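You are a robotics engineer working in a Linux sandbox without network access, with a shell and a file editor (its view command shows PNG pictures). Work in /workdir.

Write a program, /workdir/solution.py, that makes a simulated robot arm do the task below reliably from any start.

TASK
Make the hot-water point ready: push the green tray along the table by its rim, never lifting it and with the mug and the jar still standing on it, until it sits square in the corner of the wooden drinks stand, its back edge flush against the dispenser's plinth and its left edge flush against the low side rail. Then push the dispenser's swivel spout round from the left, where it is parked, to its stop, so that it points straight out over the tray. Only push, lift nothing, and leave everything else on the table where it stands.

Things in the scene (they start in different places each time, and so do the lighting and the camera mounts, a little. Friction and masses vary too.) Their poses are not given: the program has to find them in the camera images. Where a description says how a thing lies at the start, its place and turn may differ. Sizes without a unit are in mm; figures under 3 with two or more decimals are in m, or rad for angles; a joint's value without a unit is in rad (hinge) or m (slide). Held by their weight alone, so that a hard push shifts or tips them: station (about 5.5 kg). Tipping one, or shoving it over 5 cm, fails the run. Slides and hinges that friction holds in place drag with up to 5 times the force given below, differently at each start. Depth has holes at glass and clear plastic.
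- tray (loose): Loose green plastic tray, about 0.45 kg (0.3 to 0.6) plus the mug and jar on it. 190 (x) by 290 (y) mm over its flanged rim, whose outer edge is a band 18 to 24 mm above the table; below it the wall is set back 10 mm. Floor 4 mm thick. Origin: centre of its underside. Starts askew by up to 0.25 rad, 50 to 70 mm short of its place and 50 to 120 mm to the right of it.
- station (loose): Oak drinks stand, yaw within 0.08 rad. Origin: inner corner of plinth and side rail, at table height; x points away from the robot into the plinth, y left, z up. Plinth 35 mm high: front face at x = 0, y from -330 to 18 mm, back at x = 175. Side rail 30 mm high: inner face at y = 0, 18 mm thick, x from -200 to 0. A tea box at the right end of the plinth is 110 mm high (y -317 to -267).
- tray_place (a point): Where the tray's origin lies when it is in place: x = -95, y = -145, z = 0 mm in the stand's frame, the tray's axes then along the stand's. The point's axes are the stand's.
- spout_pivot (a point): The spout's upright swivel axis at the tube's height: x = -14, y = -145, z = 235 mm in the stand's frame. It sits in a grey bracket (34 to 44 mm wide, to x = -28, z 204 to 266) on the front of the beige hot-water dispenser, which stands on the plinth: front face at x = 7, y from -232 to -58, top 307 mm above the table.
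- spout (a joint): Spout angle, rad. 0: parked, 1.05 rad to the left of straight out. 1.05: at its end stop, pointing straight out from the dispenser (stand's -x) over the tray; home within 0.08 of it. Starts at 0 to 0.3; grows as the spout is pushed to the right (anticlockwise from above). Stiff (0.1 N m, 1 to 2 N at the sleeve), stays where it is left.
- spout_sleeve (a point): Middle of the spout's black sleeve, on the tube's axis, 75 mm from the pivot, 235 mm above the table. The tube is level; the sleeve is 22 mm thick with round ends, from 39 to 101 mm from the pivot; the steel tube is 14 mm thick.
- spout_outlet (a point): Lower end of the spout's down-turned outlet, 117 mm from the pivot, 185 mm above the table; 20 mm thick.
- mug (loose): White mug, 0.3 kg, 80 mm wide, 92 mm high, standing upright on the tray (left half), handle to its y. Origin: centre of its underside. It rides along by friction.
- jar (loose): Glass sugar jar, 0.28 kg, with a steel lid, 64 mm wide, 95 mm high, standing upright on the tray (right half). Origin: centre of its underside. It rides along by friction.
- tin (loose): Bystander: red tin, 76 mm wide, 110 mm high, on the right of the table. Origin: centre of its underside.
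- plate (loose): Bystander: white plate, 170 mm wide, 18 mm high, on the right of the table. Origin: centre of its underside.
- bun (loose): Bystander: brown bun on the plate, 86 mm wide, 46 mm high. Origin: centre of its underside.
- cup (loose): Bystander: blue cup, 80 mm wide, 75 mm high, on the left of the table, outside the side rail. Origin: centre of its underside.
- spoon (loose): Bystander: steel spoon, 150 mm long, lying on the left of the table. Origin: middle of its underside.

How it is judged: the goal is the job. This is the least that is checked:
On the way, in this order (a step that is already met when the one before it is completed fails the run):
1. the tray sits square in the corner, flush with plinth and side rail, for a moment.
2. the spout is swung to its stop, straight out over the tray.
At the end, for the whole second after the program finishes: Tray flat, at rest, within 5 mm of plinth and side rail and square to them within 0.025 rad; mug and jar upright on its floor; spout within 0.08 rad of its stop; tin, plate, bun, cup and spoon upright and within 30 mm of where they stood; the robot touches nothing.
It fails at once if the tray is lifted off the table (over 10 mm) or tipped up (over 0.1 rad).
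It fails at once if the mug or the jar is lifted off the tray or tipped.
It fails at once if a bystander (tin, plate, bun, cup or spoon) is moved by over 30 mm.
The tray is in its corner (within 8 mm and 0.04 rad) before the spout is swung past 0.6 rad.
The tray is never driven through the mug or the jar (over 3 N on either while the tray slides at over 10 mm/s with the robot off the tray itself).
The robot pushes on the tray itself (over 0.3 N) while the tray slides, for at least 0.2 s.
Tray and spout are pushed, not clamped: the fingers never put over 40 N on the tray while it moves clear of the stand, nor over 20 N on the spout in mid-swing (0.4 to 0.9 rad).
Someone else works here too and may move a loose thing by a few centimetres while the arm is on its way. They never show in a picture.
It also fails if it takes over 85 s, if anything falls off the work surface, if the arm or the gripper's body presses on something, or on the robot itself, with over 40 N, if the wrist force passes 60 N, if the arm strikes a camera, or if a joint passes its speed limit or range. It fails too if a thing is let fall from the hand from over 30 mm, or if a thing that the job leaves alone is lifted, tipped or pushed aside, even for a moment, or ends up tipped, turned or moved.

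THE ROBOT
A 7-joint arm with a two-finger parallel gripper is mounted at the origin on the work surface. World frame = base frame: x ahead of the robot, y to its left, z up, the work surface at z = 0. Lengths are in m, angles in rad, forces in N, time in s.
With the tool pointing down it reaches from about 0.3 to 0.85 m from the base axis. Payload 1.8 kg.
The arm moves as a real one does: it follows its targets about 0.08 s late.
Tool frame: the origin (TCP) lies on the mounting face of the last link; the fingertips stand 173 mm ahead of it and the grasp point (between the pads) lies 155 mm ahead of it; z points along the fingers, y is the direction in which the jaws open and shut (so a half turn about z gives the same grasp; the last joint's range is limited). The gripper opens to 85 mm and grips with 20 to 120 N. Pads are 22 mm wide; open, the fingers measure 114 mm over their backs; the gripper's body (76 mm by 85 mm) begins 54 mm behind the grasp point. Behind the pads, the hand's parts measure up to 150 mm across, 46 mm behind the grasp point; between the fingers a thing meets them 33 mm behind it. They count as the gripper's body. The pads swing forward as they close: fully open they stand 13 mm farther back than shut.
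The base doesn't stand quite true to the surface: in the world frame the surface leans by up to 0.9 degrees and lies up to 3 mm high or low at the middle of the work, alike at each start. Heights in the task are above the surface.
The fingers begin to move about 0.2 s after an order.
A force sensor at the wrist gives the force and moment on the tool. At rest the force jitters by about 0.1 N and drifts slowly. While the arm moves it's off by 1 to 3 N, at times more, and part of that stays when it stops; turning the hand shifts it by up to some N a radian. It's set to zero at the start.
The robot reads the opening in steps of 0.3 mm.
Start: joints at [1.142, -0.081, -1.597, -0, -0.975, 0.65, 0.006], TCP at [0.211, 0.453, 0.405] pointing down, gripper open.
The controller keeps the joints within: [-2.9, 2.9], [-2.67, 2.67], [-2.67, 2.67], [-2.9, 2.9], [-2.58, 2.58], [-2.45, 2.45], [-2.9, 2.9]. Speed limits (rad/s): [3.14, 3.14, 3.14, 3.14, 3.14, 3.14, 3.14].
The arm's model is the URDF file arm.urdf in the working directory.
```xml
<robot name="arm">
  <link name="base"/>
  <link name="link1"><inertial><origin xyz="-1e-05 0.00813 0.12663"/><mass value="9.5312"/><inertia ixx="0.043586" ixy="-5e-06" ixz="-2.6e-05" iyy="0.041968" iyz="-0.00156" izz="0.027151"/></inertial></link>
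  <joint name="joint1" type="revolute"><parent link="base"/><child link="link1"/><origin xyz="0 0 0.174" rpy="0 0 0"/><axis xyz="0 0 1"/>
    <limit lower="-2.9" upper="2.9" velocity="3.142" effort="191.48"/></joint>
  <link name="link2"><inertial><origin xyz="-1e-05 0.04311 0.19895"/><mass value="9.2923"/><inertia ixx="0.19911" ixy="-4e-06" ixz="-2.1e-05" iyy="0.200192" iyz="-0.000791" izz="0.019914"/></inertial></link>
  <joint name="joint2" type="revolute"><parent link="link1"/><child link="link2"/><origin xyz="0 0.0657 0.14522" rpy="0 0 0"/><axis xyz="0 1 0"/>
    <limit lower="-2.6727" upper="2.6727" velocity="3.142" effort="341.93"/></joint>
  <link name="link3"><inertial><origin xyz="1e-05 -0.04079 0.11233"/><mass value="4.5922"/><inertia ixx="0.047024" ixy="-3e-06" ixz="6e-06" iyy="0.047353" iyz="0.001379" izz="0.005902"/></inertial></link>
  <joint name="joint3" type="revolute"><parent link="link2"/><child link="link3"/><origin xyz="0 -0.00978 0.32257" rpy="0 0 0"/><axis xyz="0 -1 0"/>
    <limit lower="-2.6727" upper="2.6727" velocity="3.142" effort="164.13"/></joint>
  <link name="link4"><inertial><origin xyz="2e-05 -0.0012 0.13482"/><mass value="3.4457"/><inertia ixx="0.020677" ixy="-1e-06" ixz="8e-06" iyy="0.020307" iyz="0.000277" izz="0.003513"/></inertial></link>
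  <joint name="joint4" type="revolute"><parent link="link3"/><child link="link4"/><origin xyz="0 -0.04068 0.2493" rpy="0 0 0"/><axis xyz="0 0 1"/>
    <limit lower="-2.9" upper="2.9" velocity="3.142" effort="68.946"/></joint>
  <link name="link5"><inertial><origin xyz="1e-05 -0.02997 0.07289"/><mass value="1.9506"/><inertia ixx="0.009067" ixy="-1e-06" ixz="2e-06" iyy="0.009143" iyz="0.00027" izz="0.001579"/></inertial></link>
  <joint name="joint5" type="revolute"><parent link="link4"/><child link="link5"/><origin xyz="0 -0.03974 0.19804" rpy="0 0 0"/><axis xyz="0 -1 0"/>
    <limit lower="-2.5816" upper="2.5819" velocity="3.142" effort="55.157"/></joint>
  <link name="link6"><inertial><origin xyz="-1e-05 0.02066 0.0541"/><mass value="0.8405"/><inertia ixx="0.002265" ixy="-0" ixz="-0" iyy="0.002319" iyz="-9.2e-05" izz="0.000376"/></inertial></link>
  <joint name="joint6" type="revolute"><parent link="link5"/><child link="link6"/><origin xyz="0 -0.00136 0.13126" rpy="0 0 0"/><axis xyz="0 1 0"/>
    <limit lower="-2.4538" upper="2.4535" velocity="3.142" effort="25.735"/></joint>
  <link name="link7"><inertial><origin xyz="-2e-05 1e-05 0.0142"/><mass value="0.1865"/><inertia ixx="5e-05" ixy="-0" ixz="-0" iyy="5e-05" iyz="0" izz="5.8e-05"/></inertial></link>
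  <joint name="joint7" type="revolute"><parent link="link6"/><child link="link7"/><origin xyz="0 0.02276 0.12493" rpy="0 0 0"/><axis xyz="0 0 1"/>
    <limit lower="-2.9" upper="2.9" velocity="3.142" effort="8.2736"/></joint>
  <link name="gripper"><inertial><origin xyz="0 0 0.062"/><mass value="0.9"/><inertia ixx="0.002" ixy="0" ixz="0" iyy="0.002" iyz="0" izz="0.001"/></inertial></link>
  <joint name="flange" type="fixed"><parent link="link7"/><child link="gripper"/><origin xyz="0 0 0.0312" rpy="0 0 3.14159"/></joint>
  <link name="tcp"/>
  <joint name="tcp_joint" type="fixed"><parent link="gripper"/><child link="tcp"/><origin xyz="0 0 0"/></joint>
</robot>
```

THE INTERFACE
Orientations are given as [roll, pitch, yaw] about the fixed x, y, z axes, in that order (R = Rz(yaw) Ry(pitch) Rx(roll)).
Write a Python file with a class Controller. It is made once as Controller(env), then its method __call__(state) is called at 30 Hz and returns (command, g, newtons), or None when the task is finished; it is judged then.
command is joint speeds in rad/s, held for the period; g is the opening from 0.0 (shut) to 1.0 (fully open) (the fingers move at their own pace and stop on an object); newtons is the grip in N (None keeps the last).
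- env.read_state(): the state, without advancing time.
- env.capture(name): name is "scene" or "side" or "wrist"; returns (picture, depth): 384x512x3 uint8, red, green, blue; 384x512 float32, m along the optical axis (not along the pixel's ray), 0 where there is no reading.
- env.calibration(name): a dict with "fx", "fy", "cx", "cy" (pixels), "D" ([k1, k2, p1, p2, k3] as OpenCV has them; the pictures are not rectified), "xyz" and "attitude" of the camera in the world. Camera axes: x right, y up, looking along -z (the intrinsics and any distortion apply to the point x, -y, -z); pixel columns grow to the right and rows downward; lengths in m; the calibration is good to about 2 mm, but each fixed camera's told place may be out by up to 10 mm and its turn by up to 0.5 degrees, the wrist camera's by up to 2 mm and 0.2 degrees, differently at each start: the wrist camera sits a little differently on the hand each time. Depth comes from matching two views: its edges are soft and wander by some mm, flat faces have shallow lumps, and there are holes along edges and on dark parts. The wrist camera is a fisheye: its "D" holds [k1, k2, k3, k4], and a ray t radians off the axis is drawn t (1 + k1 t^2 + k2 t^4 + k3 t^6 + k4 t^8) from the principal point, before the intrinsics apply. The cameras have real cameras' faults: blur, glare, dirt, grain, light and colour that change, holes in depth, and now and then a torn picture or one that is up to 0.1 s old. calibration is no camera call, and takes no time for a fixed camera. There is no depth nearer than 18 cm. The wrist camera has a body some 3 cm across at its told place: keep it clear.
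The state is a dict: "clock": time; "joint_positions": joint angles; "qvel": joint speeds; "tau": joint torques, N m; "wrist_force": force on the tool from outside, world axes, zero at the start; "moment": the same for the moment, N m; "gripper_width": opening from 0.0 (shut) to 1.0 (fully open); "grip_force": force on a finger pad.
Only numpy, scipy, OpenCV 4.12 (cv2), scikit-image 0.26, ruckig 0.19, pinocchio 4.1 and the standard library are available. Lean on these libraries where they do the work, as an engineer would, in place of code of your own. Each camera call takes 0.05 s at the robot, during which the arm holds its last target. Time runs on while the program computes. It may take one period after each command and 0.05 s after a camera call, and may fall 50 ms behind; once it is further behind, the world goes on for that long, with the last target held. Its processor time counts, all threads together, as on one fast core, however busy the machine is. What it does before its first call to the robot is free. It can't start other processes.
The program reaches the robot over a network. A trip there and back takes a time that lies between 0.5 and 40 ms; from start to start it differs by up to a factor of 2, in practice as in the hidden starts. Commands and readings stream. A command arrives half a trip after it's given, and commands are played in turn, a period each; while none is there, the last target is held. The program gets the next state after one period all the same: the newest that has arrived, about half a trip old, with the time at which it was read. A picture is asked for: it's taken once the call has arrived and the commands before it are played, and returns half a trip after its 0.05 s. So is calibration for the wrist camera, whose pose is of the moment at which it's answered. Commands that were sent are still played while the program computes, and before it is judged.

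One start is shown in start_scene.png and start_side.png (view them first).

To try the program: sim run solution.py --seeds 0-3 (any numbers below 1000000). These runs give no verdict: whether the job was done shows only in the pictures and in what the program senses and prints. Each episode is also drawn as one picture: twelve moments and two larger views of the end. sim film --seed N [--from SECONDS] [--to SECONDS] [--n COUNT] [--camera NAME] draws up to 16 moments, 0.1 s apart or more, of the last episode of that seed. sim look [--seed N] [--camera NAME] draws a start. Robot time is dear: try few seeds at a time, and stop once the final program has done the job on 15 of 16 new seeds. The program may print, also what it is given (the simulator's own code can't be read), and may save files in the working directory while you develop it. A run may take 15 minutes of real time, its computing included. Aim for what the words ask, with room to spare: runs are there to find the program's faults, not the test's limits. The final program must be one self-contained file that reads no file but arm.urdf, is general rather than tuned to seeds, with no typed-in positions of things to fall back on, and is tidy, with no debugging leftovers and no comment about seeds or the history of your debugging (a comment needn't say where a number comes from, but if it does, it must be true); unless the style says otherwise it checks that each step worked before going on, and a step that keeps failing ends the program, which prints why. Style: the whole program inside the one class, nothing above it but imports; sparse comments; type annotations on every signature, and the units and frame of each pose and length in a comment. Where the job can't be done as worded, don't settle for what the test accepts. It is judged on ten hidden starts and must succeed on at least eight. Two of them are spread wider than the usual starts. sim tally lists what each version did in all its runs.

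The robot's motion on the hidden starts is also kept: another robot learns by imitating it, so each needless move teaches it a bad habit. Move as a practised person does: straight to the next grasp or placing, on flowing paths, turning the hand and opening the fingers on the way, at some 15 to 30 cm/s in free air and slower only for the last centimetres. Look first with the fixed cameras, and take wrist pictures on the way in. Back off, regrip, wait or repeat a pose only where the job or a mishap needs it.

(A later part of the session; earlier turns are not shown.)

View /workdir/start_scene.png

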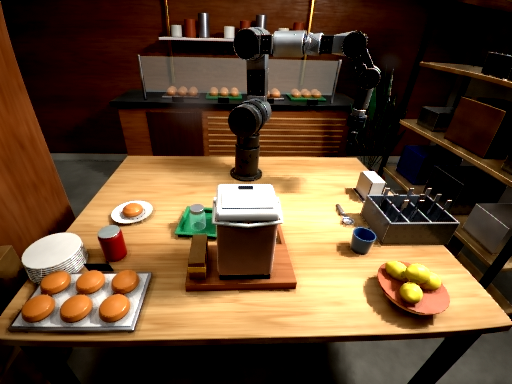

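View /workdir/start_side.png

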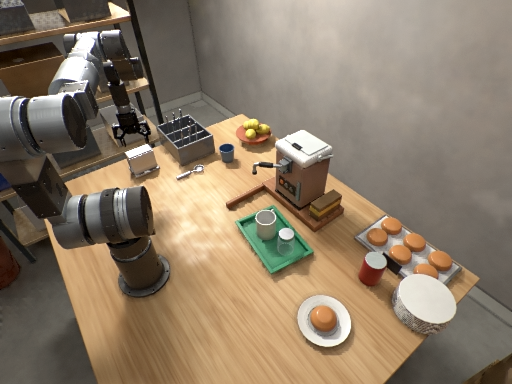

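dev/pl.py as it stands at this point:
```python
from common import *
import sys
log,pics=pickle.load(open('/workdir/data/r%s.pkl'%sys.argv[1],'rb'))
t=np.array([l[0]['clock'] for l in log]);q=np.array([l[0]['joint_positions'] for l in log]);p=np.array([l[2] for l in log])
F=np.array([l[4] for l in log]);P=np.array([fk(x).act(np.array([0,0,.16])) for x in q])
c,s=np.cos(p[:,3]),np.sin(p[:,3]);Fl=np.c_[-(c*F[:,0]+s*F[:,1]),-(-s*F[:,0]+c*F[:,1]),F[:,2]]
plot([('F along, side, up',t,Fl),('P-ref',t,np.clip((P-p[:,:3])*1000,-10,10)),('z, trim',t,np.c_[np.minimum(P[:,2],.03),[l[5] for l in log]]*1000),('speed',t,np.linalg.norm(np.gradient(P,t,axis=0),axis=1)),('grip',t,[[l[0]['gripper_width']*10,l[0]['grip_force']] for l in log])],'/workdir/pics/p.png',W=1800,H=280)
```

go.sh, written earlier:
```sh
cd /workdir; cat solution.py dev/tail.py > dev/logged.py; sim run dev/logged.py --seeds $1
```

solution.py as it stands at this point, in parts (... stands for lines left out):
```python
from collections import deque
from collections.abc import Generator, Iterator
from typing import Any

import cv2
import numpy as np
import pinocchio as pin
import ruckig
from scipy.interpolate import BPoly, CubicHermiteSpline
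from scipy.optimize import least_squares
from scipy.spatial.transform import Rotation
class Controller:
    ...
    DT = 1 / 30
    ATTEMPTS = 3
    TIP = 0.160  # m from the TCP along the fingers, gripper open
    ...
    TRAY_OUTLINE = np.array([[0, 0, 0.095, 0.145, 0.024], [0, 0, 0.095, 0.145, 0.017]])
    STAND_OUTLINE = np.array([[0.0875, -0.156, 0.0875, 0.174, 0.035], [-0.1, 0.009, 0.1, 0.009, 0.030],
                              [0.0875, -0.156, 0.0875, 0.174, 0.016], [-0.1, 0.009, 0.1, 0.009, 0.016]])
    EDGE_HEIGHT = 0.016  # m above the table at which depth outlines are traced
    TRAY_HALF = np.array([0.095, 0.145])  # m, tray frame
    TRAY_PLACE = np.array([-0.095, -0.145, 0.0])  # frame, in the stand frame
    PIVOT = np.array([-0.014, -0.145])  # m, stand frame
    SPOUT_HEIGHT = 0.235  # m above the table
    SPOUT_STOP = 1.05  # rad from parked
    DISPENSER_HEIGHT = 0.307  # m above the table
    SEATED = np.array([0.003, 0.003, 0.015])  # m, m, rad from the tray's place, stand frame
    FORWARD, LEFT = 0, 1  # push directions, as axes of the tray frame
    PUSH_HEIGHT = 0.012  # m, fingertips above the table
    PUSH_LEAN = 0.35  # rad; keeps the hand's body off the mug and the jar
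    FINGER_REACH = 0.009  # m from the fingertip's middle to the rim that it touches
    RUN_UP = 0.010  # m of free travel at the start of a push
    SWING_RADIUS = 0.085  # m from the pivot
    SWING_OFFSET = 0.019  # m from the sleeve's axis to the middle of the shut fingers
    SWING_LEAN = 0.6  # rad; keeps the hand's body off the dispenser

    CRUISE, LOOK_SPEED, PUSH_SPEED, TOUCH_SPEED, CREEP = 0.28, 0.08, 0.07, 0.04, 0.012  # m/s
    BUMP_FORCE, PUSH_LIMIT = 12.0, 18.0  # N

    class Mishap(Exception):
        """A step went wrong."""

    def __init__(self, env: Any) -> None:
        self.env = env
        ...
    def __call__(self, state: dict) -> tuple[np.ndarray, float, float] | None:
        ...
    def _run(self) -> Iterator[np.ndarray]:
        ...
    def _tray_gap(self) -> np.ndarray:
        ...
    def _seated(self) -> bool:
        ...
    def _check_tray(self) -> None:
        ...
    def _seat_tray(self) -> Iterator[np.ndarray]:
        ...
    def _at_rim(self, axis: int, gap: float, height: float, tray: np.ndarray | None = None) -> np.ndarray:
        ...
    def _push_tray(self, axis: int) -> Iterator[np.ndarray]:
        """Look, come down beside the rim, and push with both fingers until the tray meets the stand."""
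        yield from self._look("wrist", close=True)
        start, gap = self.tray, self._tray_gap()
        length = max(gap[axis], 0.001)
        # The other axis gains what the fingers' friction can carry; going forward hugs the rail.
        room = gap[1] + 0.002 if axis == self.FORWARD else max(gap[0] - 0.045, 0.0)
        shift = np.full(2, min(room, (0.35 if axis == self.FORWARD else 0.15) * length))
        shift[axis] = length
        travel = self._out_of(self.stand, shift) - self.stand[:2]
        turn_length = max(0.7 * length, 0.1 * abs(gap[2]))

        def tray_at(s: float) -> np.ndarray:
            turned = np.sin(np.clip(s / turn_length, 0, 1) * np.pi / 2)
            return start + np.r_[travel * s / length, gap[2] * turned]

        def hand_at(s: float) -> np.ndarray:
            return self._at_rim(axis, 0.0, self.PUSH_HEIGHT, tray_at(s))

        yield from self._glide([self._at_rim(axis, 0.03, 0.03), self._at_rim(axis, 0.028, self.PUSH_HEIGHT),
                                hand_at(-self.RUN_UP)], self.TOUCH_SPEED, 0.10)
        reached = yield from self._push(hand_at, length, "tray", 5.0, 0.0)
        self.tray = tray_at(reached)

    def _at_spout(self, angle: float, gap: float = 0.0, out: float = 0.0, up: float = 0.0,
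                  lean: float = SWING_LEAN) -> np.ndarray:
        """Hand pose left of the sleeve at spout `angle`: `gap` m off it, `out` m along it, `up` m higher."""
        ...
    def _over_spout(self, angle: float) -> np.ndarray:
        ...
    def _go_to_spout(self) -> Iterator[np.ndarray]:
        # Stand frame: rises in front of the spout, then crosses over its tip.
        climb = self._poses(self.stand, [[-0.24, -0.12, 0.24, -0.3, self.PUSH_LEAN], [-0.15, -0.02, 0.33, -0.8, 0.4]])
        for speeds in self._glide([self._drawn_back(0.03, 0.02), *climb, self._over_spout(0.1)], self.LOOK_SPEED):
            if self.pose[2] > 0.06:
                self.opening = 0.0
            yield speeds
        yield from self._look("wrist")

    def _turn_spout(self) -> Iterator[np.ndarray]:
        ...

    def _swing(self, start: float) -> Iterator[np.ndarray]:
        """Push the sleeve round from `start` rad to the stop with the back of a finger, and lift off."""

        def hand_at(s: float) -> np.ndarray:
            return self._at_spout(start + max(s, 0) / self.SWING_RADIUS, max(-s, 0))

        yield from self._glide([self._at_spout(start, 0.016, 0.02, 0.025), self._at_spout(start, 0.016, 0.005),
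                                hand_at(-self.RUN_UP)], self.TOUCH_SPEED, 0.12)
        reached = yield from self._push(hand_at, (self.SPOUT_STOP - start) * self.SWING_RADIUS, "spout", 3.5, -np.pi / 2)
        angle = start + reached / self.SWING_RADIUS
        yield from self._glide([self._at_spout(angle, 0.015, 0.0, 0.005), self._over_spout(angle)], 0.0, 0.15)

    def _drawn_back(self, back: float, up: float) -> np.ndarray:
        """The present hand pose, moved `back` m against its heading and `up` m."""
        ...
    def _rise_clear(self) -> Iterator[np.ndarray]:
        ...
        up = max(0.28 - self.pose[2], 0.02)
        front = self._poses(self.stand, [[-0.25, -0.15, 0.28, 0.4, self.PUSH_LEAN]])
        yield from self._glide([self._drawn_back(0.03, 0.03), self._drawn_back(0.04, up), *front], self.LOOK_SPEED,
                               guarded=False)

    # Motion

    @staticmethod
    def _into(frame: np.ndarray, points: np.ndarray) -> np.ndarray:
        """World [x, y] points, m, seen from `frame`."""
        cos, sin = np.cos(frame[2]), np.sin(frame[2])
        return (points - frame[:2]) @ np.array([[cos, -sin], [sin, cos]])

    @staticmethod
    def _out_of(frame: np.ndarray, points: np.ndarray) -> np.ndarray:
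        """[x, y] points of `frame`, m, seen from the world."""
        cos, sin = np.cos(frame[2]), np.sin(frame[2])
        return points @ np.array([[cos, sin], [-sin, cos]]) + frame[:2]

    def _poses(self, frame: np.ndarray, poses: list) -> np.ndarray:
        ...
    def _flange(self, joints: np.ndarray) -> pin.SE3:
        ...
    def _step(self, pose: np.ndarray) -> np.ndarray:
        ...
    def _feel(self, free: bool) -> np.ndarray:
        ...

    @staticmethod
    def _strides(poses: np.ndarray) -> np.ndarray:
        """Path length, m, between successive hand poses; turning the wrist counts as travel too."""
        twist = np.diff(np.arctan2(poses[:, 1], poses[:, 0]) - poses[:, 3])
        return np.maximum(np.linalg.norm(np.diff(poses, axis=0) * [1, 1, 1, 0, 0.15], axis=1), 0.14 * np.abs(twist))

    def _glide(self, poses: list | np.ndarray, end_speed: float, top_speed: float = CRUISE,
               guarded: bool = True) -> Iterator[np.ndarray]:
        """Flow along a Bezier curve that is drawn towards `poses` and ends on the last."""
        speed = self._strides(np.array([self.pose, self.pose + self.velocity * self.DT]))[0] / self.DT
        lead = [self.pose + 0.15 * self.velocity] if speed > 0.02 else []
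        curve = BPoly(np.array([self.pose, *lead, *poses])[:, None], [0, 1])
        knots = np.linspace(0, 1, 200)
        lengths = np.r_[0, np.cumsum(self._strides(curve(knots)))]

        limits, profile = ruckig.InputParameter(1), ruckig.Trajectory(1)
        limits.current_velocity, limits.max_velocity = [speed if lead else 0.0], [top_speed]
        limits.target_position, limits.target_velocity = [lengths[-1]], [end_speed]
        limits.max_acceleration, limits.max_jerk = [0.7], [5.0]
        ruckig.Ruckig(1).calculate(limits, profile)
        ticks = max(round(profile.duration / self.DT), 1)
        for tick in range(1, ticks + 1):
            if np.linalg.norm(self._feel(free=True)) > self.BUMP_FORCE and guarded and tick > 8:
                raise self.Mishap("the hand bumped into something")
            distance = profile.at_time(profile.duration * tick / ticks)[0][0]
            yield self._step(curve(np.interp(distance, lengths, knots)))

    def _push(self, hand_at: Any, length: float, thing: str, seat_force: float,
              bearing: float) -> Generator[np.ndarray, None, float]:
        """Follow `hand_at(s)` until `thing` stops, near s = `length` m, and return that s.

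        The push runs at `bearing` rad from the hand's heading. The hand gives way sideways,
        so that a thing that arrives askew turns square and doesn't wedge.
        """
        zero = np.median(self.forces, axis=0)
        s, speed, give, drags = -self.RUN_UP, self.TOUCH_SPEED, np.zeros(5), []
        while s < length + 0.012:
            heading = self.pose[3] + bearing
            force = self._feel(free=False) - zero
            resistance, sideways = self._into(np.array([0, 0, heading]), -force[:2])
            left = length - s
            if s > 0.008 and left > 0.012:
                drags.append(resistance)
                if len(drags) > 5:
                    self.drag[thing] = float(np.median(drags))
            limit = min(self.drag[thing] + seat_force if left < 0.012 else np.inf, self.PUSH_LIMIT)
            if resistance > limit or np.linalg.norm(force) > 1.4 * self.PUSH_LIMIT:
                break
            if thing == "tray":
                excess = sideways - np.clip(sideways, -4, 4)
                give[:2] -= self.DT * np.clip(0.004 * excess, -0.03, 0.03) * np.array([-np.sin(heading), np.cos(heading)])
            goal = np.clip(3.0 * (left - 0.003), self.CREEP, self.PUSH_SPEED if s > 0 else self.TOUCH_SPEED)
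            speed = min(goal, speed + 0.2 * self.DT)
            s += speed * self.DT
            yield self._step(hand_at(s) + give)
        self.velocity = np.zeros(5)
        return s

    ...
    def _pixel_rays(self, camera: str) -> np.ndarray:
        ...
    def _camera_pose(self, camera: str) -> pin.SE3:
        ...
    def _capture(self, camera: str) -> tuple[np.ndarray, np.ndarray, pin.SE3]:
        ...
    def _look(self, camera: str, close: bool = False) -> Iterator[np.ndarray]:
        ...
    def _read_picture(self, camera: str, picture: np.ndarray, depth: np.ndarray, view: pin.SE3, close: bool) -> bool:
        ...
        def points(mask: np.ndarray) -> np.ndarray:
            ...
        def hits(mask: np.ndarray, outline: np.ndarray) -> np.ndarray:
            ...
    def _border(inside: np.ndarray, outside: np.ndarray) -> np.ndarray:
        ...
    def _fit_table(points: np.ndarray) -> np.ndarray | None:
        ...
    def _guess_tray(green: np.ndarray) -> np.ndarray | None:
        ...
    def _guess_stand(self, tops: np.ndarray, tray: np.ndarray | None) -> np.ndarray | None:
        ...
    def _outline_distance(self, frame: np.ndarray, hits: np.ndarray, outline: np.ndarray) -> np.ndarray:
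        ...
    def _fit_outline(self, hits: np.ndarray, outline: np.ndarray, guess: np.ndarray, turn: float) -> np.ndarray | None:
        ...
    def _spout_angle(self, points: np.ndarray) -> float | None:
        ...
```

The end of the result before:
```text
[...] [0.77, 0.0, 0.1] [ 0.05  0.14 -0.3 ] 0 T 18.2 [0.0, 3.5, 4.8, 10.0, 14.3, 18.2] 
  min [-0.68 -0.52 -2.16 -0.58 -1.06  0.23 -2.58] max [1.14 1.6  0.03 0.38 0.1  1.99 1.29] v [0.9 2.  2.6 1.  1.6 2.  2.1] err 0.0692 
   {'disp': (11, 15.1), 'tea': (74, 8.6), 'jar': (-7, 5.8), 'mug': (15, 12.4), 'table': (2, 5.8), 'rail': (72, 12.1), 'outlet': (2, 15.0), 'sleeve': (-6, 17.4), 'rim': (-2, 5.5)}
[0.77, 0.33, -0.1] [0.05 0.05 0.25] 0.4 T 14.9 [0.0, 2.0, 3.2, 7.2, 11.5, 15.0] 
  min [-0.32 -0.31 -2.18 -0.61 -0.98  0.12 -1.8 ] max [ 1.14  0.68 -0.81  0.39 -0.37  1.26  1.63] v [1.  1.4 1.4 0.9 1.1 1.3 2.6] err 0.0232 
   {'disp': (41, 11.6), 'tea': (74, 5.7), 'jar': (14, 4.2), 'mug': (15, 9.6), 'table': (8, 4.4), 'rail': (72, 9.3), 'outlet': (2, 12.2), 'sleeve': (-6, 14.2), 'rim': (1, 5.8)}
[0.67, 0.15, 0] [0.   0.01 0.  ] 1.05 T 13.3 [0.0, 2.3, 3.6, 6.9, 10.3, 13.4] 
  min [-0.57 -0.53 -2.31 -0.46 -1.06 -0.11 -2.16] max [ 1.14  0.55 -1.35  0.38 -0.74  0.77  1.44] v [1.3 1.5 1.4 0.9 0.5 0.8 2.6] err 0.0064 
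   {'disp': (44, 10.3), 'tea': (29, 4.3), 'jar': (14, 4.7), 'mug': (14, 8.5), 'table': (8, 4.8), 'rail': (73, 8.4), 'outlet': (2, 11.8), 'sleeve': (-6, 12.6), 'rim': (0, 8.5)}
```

```bash
cd /workdir; python - <<'E'
s=open('solution.py').read()
def rep(a,b):
    global s
    assert s.count(a)==1,a
    s=s.replace(a,b)
a=s.index('    @staticmethod\n    def _strides');b=s.index('    def _glide')
s=s[:a]+s[b:]
rep("self._strides(np.array([self.pose, self.pose + self.velocity * self.DT]))[0] / self.DT","np.linalg.norm(self.velocity * self.PATH_WEIGHT)")
rep("np.cumsum(self._strides(curve(knots)))","np.cumsum(np.linalg.norm(np.diff(curve(knots), axis=0) * self.PATH_WEIGHT, axis=1))")
rep("    BUMP_FORCE,","    PATH_WEIGHT = np.array([1, 1, 1, 0.12, 0.12])  # m of path per m or rad of a hand pose\n    BUMP_FORCE,")
a=s.index("        ticks = max(round");b=s.index("    def _push(self")
s=s[:a]+'''        time, pace = 0.0, 1.0
        while time < profile.duration - self.DT / 2:
            if np.linalg.norm(self._feel(free=True)) > self.BUMP_FORCE and guarded and time > 0.25:
                raise self.Mishap("the hand bumped into something")
            time += pace * self.DT
            speeds = self._step(curve(np.interp(profile.at_time(time)[0][0], lengths, knots)))
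            pace = min(1.0, pace * min(1.06, 1.9 / max(np.abs(speeds).max(), 0.1)))  # no joint over 1.9 rad/s
            yield speeds

'''+s[b:]
open('solution.py','w').write(s)
E
cd dev; sed -i 's/\[.77,.0,.1\]/[.74,.02,.1]/' t2.py; python t2.py | grep -v Done; sh go.sh 0
```

```text
Still running in the background as job /tmp/bash_jobs.1000/02152908d939 (pid 7057).
```

```bash
kill -- -$(cat /tmp/bash_jobs.1000/02152908d939/pid); cat /tmp/bash_jobs.1000/02152908d939/stdout /tmp/bash_jobs.1000/02152908d939/stderr; cd /workdir; python - <<'E'
s=open('solution.py').read()
a="pace = min(1.0, pace * min(1.06, 1.9 / max(np.abs(speeds).max(), 0.1)))  # no joint over 1.9 rad/s"
assert a in s
s=s.replace(a,"pace = np.clip(pace * 1.9 / max(np.abs(speeds).max(), 1.8), 0.3, 1.0)  # joints stay near 1.9 rad/s")
open('solution.py','w').write(s)
E
cd dev; timeout 100 python -u t2.py | grep -v Done; sim tally
```

```text
[0.67, 0.15, 0] [0.06  0.085 0.1  ] 0.15 T 16.7 [0.0, 2.6, 3.8, 8.7, 13.0, 16.8] 
  min [-0.71 -0.64 -2.39 -0.61 -1.16 -0.25 -2.24] max [ 1.14  0.45 -1.39  0.37 -0.75  0.77  1.52] v [1.1 1.3 1.  0.7 0.5 0.7 2. ] err 0.0026 
   {'disp': (20, 13.8), 'tea': (77, 6.5), 'jar': (14, 4.9), 'mug': (15, 11.1), 'table': (8, 5.0), 'rail': (72, 10.8), 'outlet': (2, 13.7), 'sleeve': (-6, 16.0), 'rim': (1, 7.0)}
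[0.58, 0.05, 0.1] [ 0.1   0.14 -0.3 ] 0.4 T 18.1 [0.0, 3.1, 4.3, 9.8, 14.6, 18.2] 
  min [-1.02 -0.85 -2.53 -0.49 -1.39 -0.31 -2.78] max [ 1.14  0.76 -1.01  0.36 -0.5   1.14  1.23] v [1.2 1.4 1.  1.2 1.1 1.1 2.1] err 0.0025 
   {'disp': (42, 14.8), 'tea': (108, 8.1), 'jar': (14, 5.3), 'mug': (15, 12.7), 'table': (8, 5.5), 'rail': (72, 12.3), 'outlet': (2, 15.4), 'sleeve': (-6, 17.4), 'rim': (1, 8.1)}
[0.58, 0.32, -0.1] [0.09 0.04 0.15] 0 T 16.4 [0.0, 1.6, 2.8, 7.6, 12.5, 16.4] 
  min [-0.54 -0.98 -2.54 -0.6  -1.68 -0.46 -1.94] max [ 1.17  0.4  -1.2   0.37 -0.97  0.77  1.96] v [1.3 1.5 1.  0.7 1.3 1.1 2.1] err 0.0020 
   {'disp': (11, 13.3), 'tea': (113, 5.2), 'jar': (14, 3.9), 'mug': (15, 10.6), 'table': (8, 4.0), 'rail': (72, 10.2), 'outlet': (2, 13.2), 'sleeve': (-6, 15.6), 'rim': (1, 5.3)}
[0.74, 0.02, 0.1] [ 0.05  0.14 -0.3 ] 0 T 21.1 [0.0, 3.4, 5.7, 12.8, 17.2, 21.2] 
  min [-0.7  -0.55 -2.24 -0.59 -1.07  0.21 -2.58] max [1.14 1.62 0.09 0.38 0.1  1.99 1.34] v [1.  1.8 2.6 1.1 2.6 2.4 1.9] err 0.0238 
   {'disp': (11, 18.1), 'tea': (74, 11.2), 'jar': (14, 8.4), 'mug': (15, 15.3), 'table': (8, 8.3), 'rail': (72, 15.0), 'outlet': (2, 18.0), 'sleeve': (-6, 20.4), 'rim': (1, 11.2)}
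[0.77, 0.33, -0.1] [0.05 0.05 0.25] 0.4 T 15.5 [0.0, 2.0, 3.2, 7.6, 12.0, 15.5] 
  min [-0.32 -0.31 -2.19 -0.61 -0.98  0.11 -1.8 ] max [ 1.14  0.67 -0.81  0.39 -0.37  1.25  1.63] v [0.8 1.1 1.3 0.7 1.  1.3 2. ] err 0.0025 
   {'disp': (42, 12.1), 'tea': (74, 5.7), 'jar': (14, 4.2), 'mug': (15, 10.1), 'table': (8, 4.4), 'rail': (72, 9.7), 'outlet': (2, 12.7), 'sleeve': (-6, 14.8), 'rim': (1, 5.8)}
[0.67, 0.15, 0] [0.   0.01 0.  ] 1.05 T 13.9 [0.0, 2.3, 3.6, 7.3, 10.8, 13.9] 
  min [-0.57 -0.53 -2.31 -0.46 -1.06 -0.12 -2.16] max [ 1.14  0.55 -1.35  0.38 -0.74  0.77  1.44] v [1.  1.2 1.1 0.7 0.5 0.7 2. ] err 0.0026 
   {'disp': (44, 10.9), 'tea': (29, 4.6), 'jar': (14, 4.7), 'mug': (14, 8.9), 'table': (8, 4.9), 'rail': (73, 8.8), 'outlet': (2, 12.9), 'sleeve': (-6, 13.1), 'rim': (0, 8.9)}
version 1, dev/grab.py: 4 runs, on seeds 0-3; peak wrist force 0 N, highest fall 0 mm, largest shift of a thing to be left alone 0 mm
version 2, dev/survey.py: 2 runs, on seeds 0-1; peak wrist force 6 N, highest fall 0 mm, largest shift of a thing to be left alone 0 mm
version 3, dev/grab.py: 12 runs, on seeds 4-15; peak wrist force 0 N, highest fall 0 mm, largest shift of a thing to be left alone 0 mm
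The program as it stands hasn't run.
```

```bash
cd /workdir; timeout 900 sh dev/go.sh 0
```

```text
seed 0: ran (18.64 s)
  peaks (forces smoothed over 0.04 s; joint_speed as a share of its limit): {'wrist_N': 19.25, 'joint_speed': 0.63}
  printed:
    0.0 side True gap[50.1 76.0 -19.3] stand[671.6 153.8 -75.1] z-1.8 spout None cpu 0.13
    2.5 wrist True gap[52.3 78.4 -21.7] stand[679.9 153.9 -77.8] z5.9 spout None cpu 0.06
    3.8 wrist True gap[51.6 77.4 -22.2] stand[679.9 153.9 -77.8] z5.4 spout None cpu 0.04
       push tray len 77.4 over 5.0 drag 4.6 F [ -3.9 -10.2   4.1]
    9.1 wrist True gap[48.0 -2.7 11.1] stand[679.9 153.9 -77.8] z4.4 spout None cpu 0.05
       push tray len 48.0 over -0.4 drag 3.9 F [-10.7   3.1  12.7]
    13.6 wrist True gap[-2.5 -0.5 -3.7] stand[677.6 156.8 -79.2] z4.1 spout 0.217 cpu 0.08
       push spout len 70.8 over -0.3 drag 2.2 F [0.4 7.4 2.1]
    17.3 wrist True gap[0.1 -1.0 -3.1] stand[678.1 156.3 -77.7] z5.4 spout 1.047 cpu 0.07
    Done: the tray is in its corner and the spout is at its stop.
    key 25367 t 17.3
seed 0 drawn, picture: /workdir/pics/film_19_0.png
1 run
```

```bash
cd /workdir/dev; python pl.py 25367
```

View /workdir/pics/p.png

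View /workdir/pics/film_19_0.png

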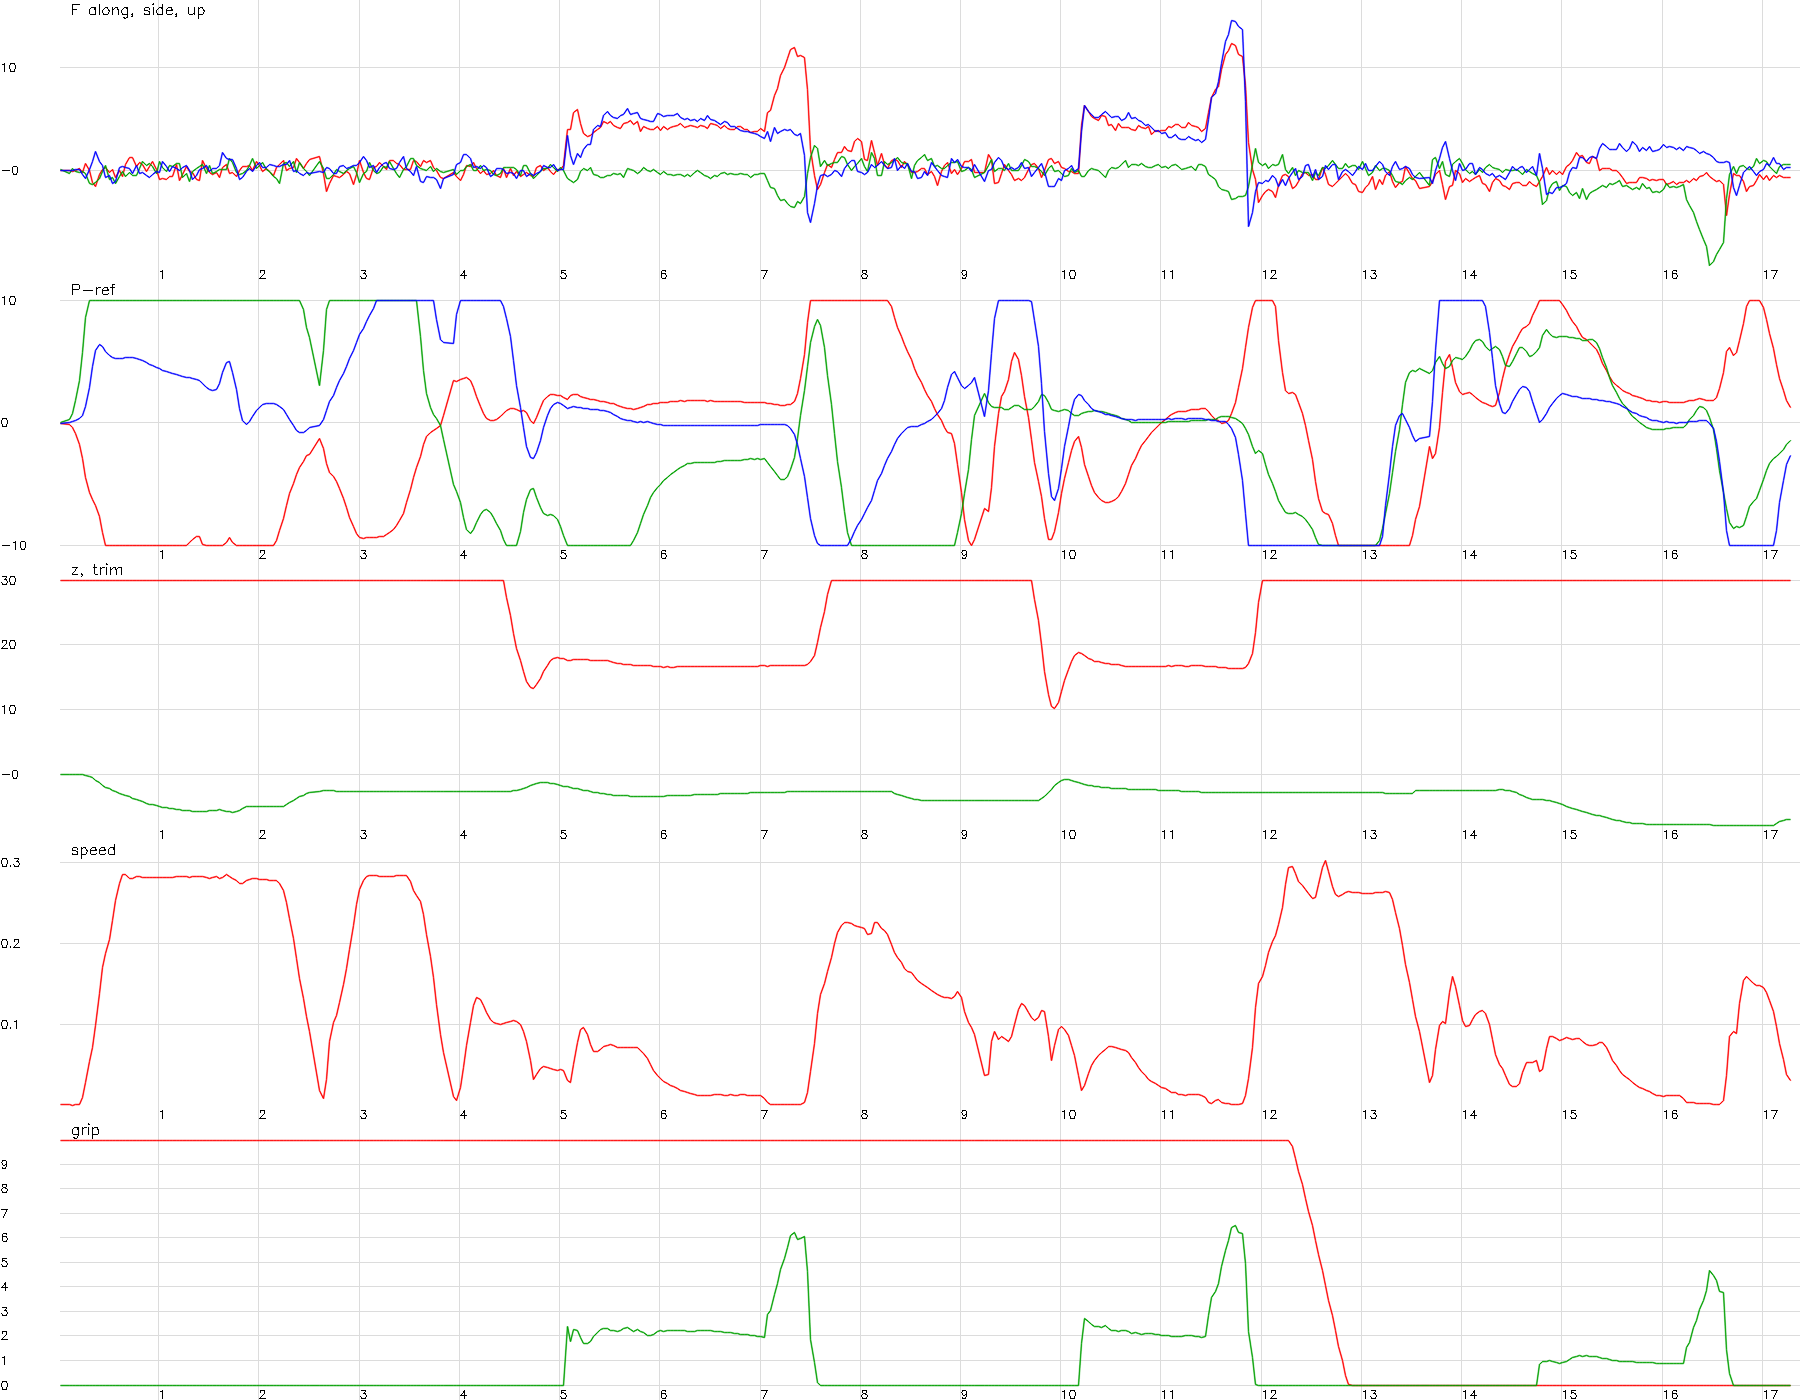

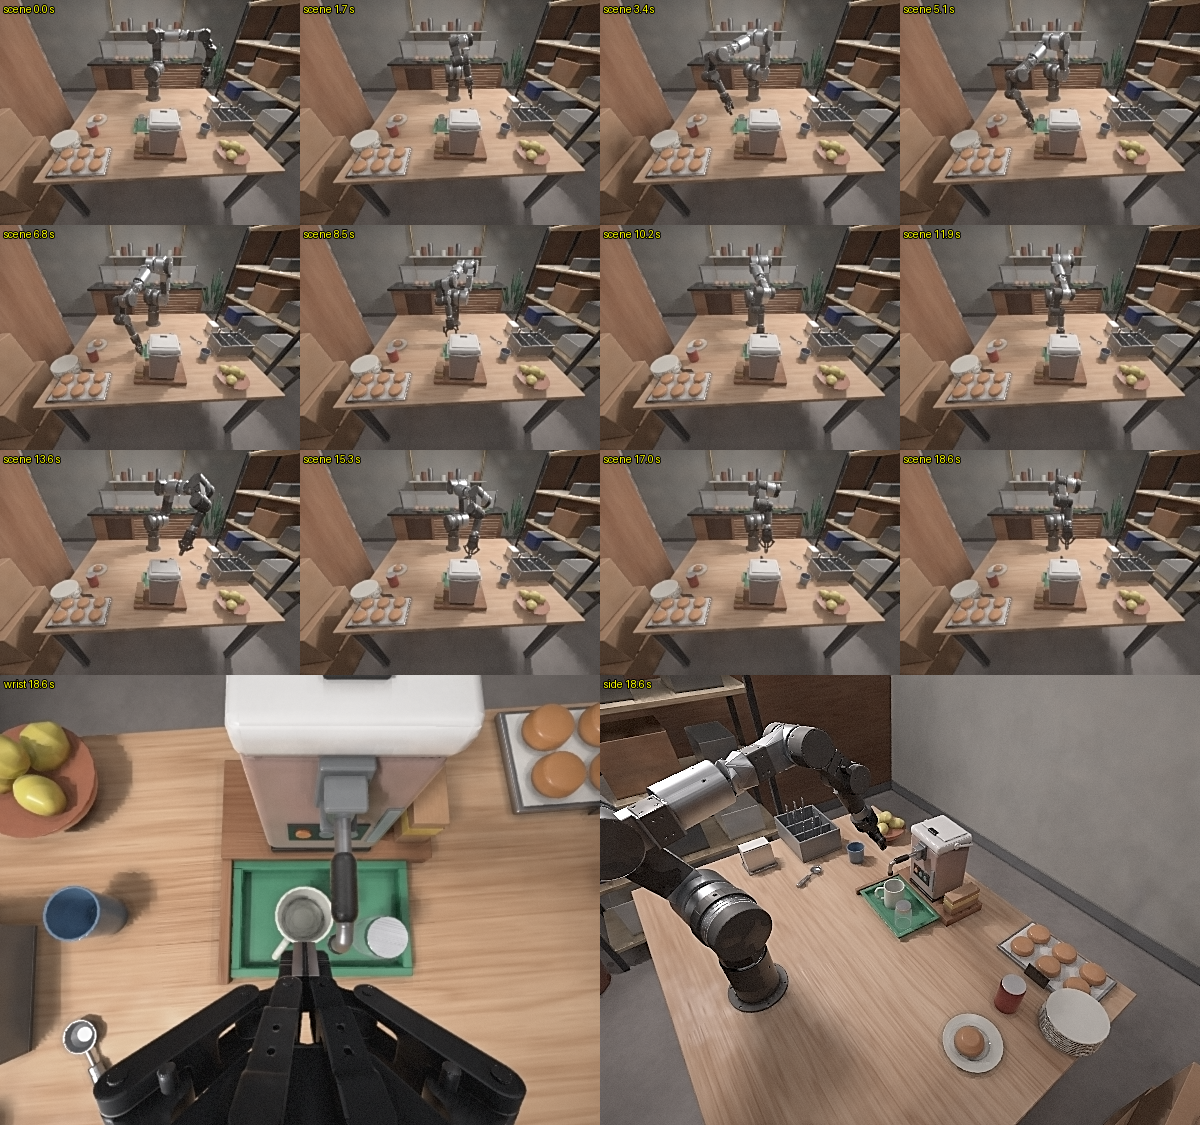

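```bash
cd /workdir; python - <<'E'
s=open('solution.py').read()
def rep(a,b):
    global s
    assert s.count(a)==1,a
    s=s.replace(a,b)
rep('''        yield from self._glide([self._at_rim(axis, 0.03, 0.03), self._at_rim(axis, 0.028, self.PUSH_HEIGHT),
                                hand_at(-self.RUN_UP)], self.TOUCH_SPEED, 0.10)
''','''        yield from self._ease_into(hand_at)
''')
rep('''        yield from self._glide([self._at_spout(start, 0.016, 0.02, 0.025), self._at_spout(start, 0.016, 0.005),
                                hand_at(-self.RUN_UP)], self.TOUCH_SPEED, 0.12)
''','''        yield from self._ease_into(hand_at)
''')
rep("self._over_spout(0.1)","self._over_spout(0.05)")
rep('''            if np.linalg.norm(self._feel(free=True)) > self.BUMP_FORCE and guarded and time > 0.25:
                raise self.Mishap("the hand bumped into something")
''','''            if guarded and time > 0.25:
                self._guard()
''')
rep('''    def _glide(self,''','''    def _guard(self) -> None:
        if np.linalg.norm(self._feel(free=True)) > self.BUMP_FORCE:
            raise self.Mishap("the hand bumped into something")

    def _glide(self,''')
rep('''    def _push(self, hand_at: Any,''','''    def _ease_into(self, hand_at: Callable[[float], np.ndarray]) -> Iterator[np.ndarray]:
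        """Come down to the start of the push `hand_at(s)`, and arrive moving along it."""
        goal = hand_at(-self.RUN_UP)
        velocity = (goal - hand_at(-self.RUN_UP - self.TOUCH_SPEED * self.DT)) / self.DT
        ticks = round(max(0.9, np.linalg.norm((goal - self.pose) * self.PATH_WEIGHT) / 0.085) / self.DT)
        curve = BPoly.from_derivatives([0, ticks * self.DT], [[self.pose, self.velocity, np.zeros(5)],
                                                              [goal, velocity, np.zeros(5)]])
        for tick in range(1, ticks + 1):
            self._guard()
            yield self._step(curve(tick * self.DT))

    def _push(self, hand_at: Callable[[float], np.ndarray],''')
rep("import Generator,","import Callable, Generator,")
rep("3.0 * (left - 0.003)","3.5 * (left - 0.002)")
open('solution.py','w').write(s)
E
cat > dev/touch.py <<'E'

_L=Controller
class Controller(_L):
    def _push(s,hand_at,length,thing,*a):
        if thing=='spout': raise StopIteration
        p=s.pose.copy()
        for i in range(12): s._feel(True); yield s._step(p)
        z=np.median(s.forces,axis=0); d=0
        while d<0.025:
            f=s._feel(False)-z
            h=s._flange(s.state['joint_positions']).act(np.array([0,0,.16])); h=h[2]-s.table@np.r_[h[:2],1]
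            if f[2]>2: break
            d+=0.006/30; yield s._step(p-[0,0,d,0,0])
        print('TOUCH at tip height %.1f mm'%(h*1000),f)
        for k in np.linspace(d,0,10): yield s._step(p-[0,0,k,0,0])
        for i in range(10): s._feel(True); yield s._step(p)
        return (yield from super()._push(hand_at,length,thing,*a))
    def _go_to_spout(s):
        s.job=iter(()); yield np.zeros(7)
E
cat solution.py dev/tail.py dev/touch.py > dev/touch_run.py; timeout 900 sim run dev/touch_run.py --seeds 4-5
```

```text
seed 4: ran (18.49 s)
  peaks (forces smoothed over 0.04 s; joint_speed as a share of its limit): {'wrist_N': 10.79, 'joint_speed': 0.63}
  printed:
    0.0 side True gap[62.0 64.0 -186.0] stand[697.1 87.3 -62.9] z-6.6 spout None cpu 0.09
    2.8 wrist True gap[62.8 64.1 -183.7] stand[700.0 83.0 -64.9] z3.6 spout None cpu 0.07
    4.1 wrist True gap[62.8 63.9 -182.8] stand[700.0 83.0 -64.9] z3.0 spout None cpu 0.04
    TOUCH at tip height 2.6 mm [ 0.05483538 -0.36272149  2.02158282]
       push tray len 63.9 over 4.3 drag 2.8 F [-4.5 -8.1 -5.2]
    11.8 wrist True gap[54.1 -3.5 6.2] stand[700.0 83.0 -64.9] z2.1 spout None cpu 0.04
    TOUCH at tip height 3.7 mm [-0.76364436  0.22301213  2.25948174]
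       push tray len 54.1 over 2.8 drag 3.4 F [-8.6  2.1  3.2]
    Done: the tray is in its corner and the spout is at its stop.
    key 10274 t 17.2
seed 5: ran (19.13 s)
  peaks (forces smoothed over 0.04 s; joint_speed as a share of its limit): {'wrist_N': 16.53, 'joint_speed': 0.63}
  printed:
    0.0 side True gap[62.8 89.7 230.5] stand[662.7 84.2 -25.2] z2.9 spout None cpu 0.09
    2.8 wrist True gap[62.5 92.1 223.7] stand[666.6 81.0 -39.5] z4.6 spout None cpu 0.06
    4.1 wrist True gap[60.9 91.3 225.9] stand[666.6 81.0 -39.5] z4.7 spout None cpu 0.04
    TOUCH at tip height 1.2 mm [-0.77818207 -0.78822872  3.64204405]
       push tray len 91.3 over 3.6 drag 1.5 F [-4.2 -8.1  3.5]
    12.4 wrist True gap[48.3 -0.7 5.4] stand[666.6 81.0 -39.5] z4.4 spout None cpu 0.05
    TOUCH at tip height 1.7 mm [-1.1891029   0.13441962  2.09016471]
       push tray len 48.3 over 0.2 drag 2.7 F [-9.8 -1.8  8.1]
    Done: the tray is in its corner and the spout is at its stop.
    key 44890 t 17.8
seed 4 drawn, picture: /workdir/pics/film_21_4.png
seed 5 drawn, picture: /workdir/pics/film_21_5.png
2 run
```

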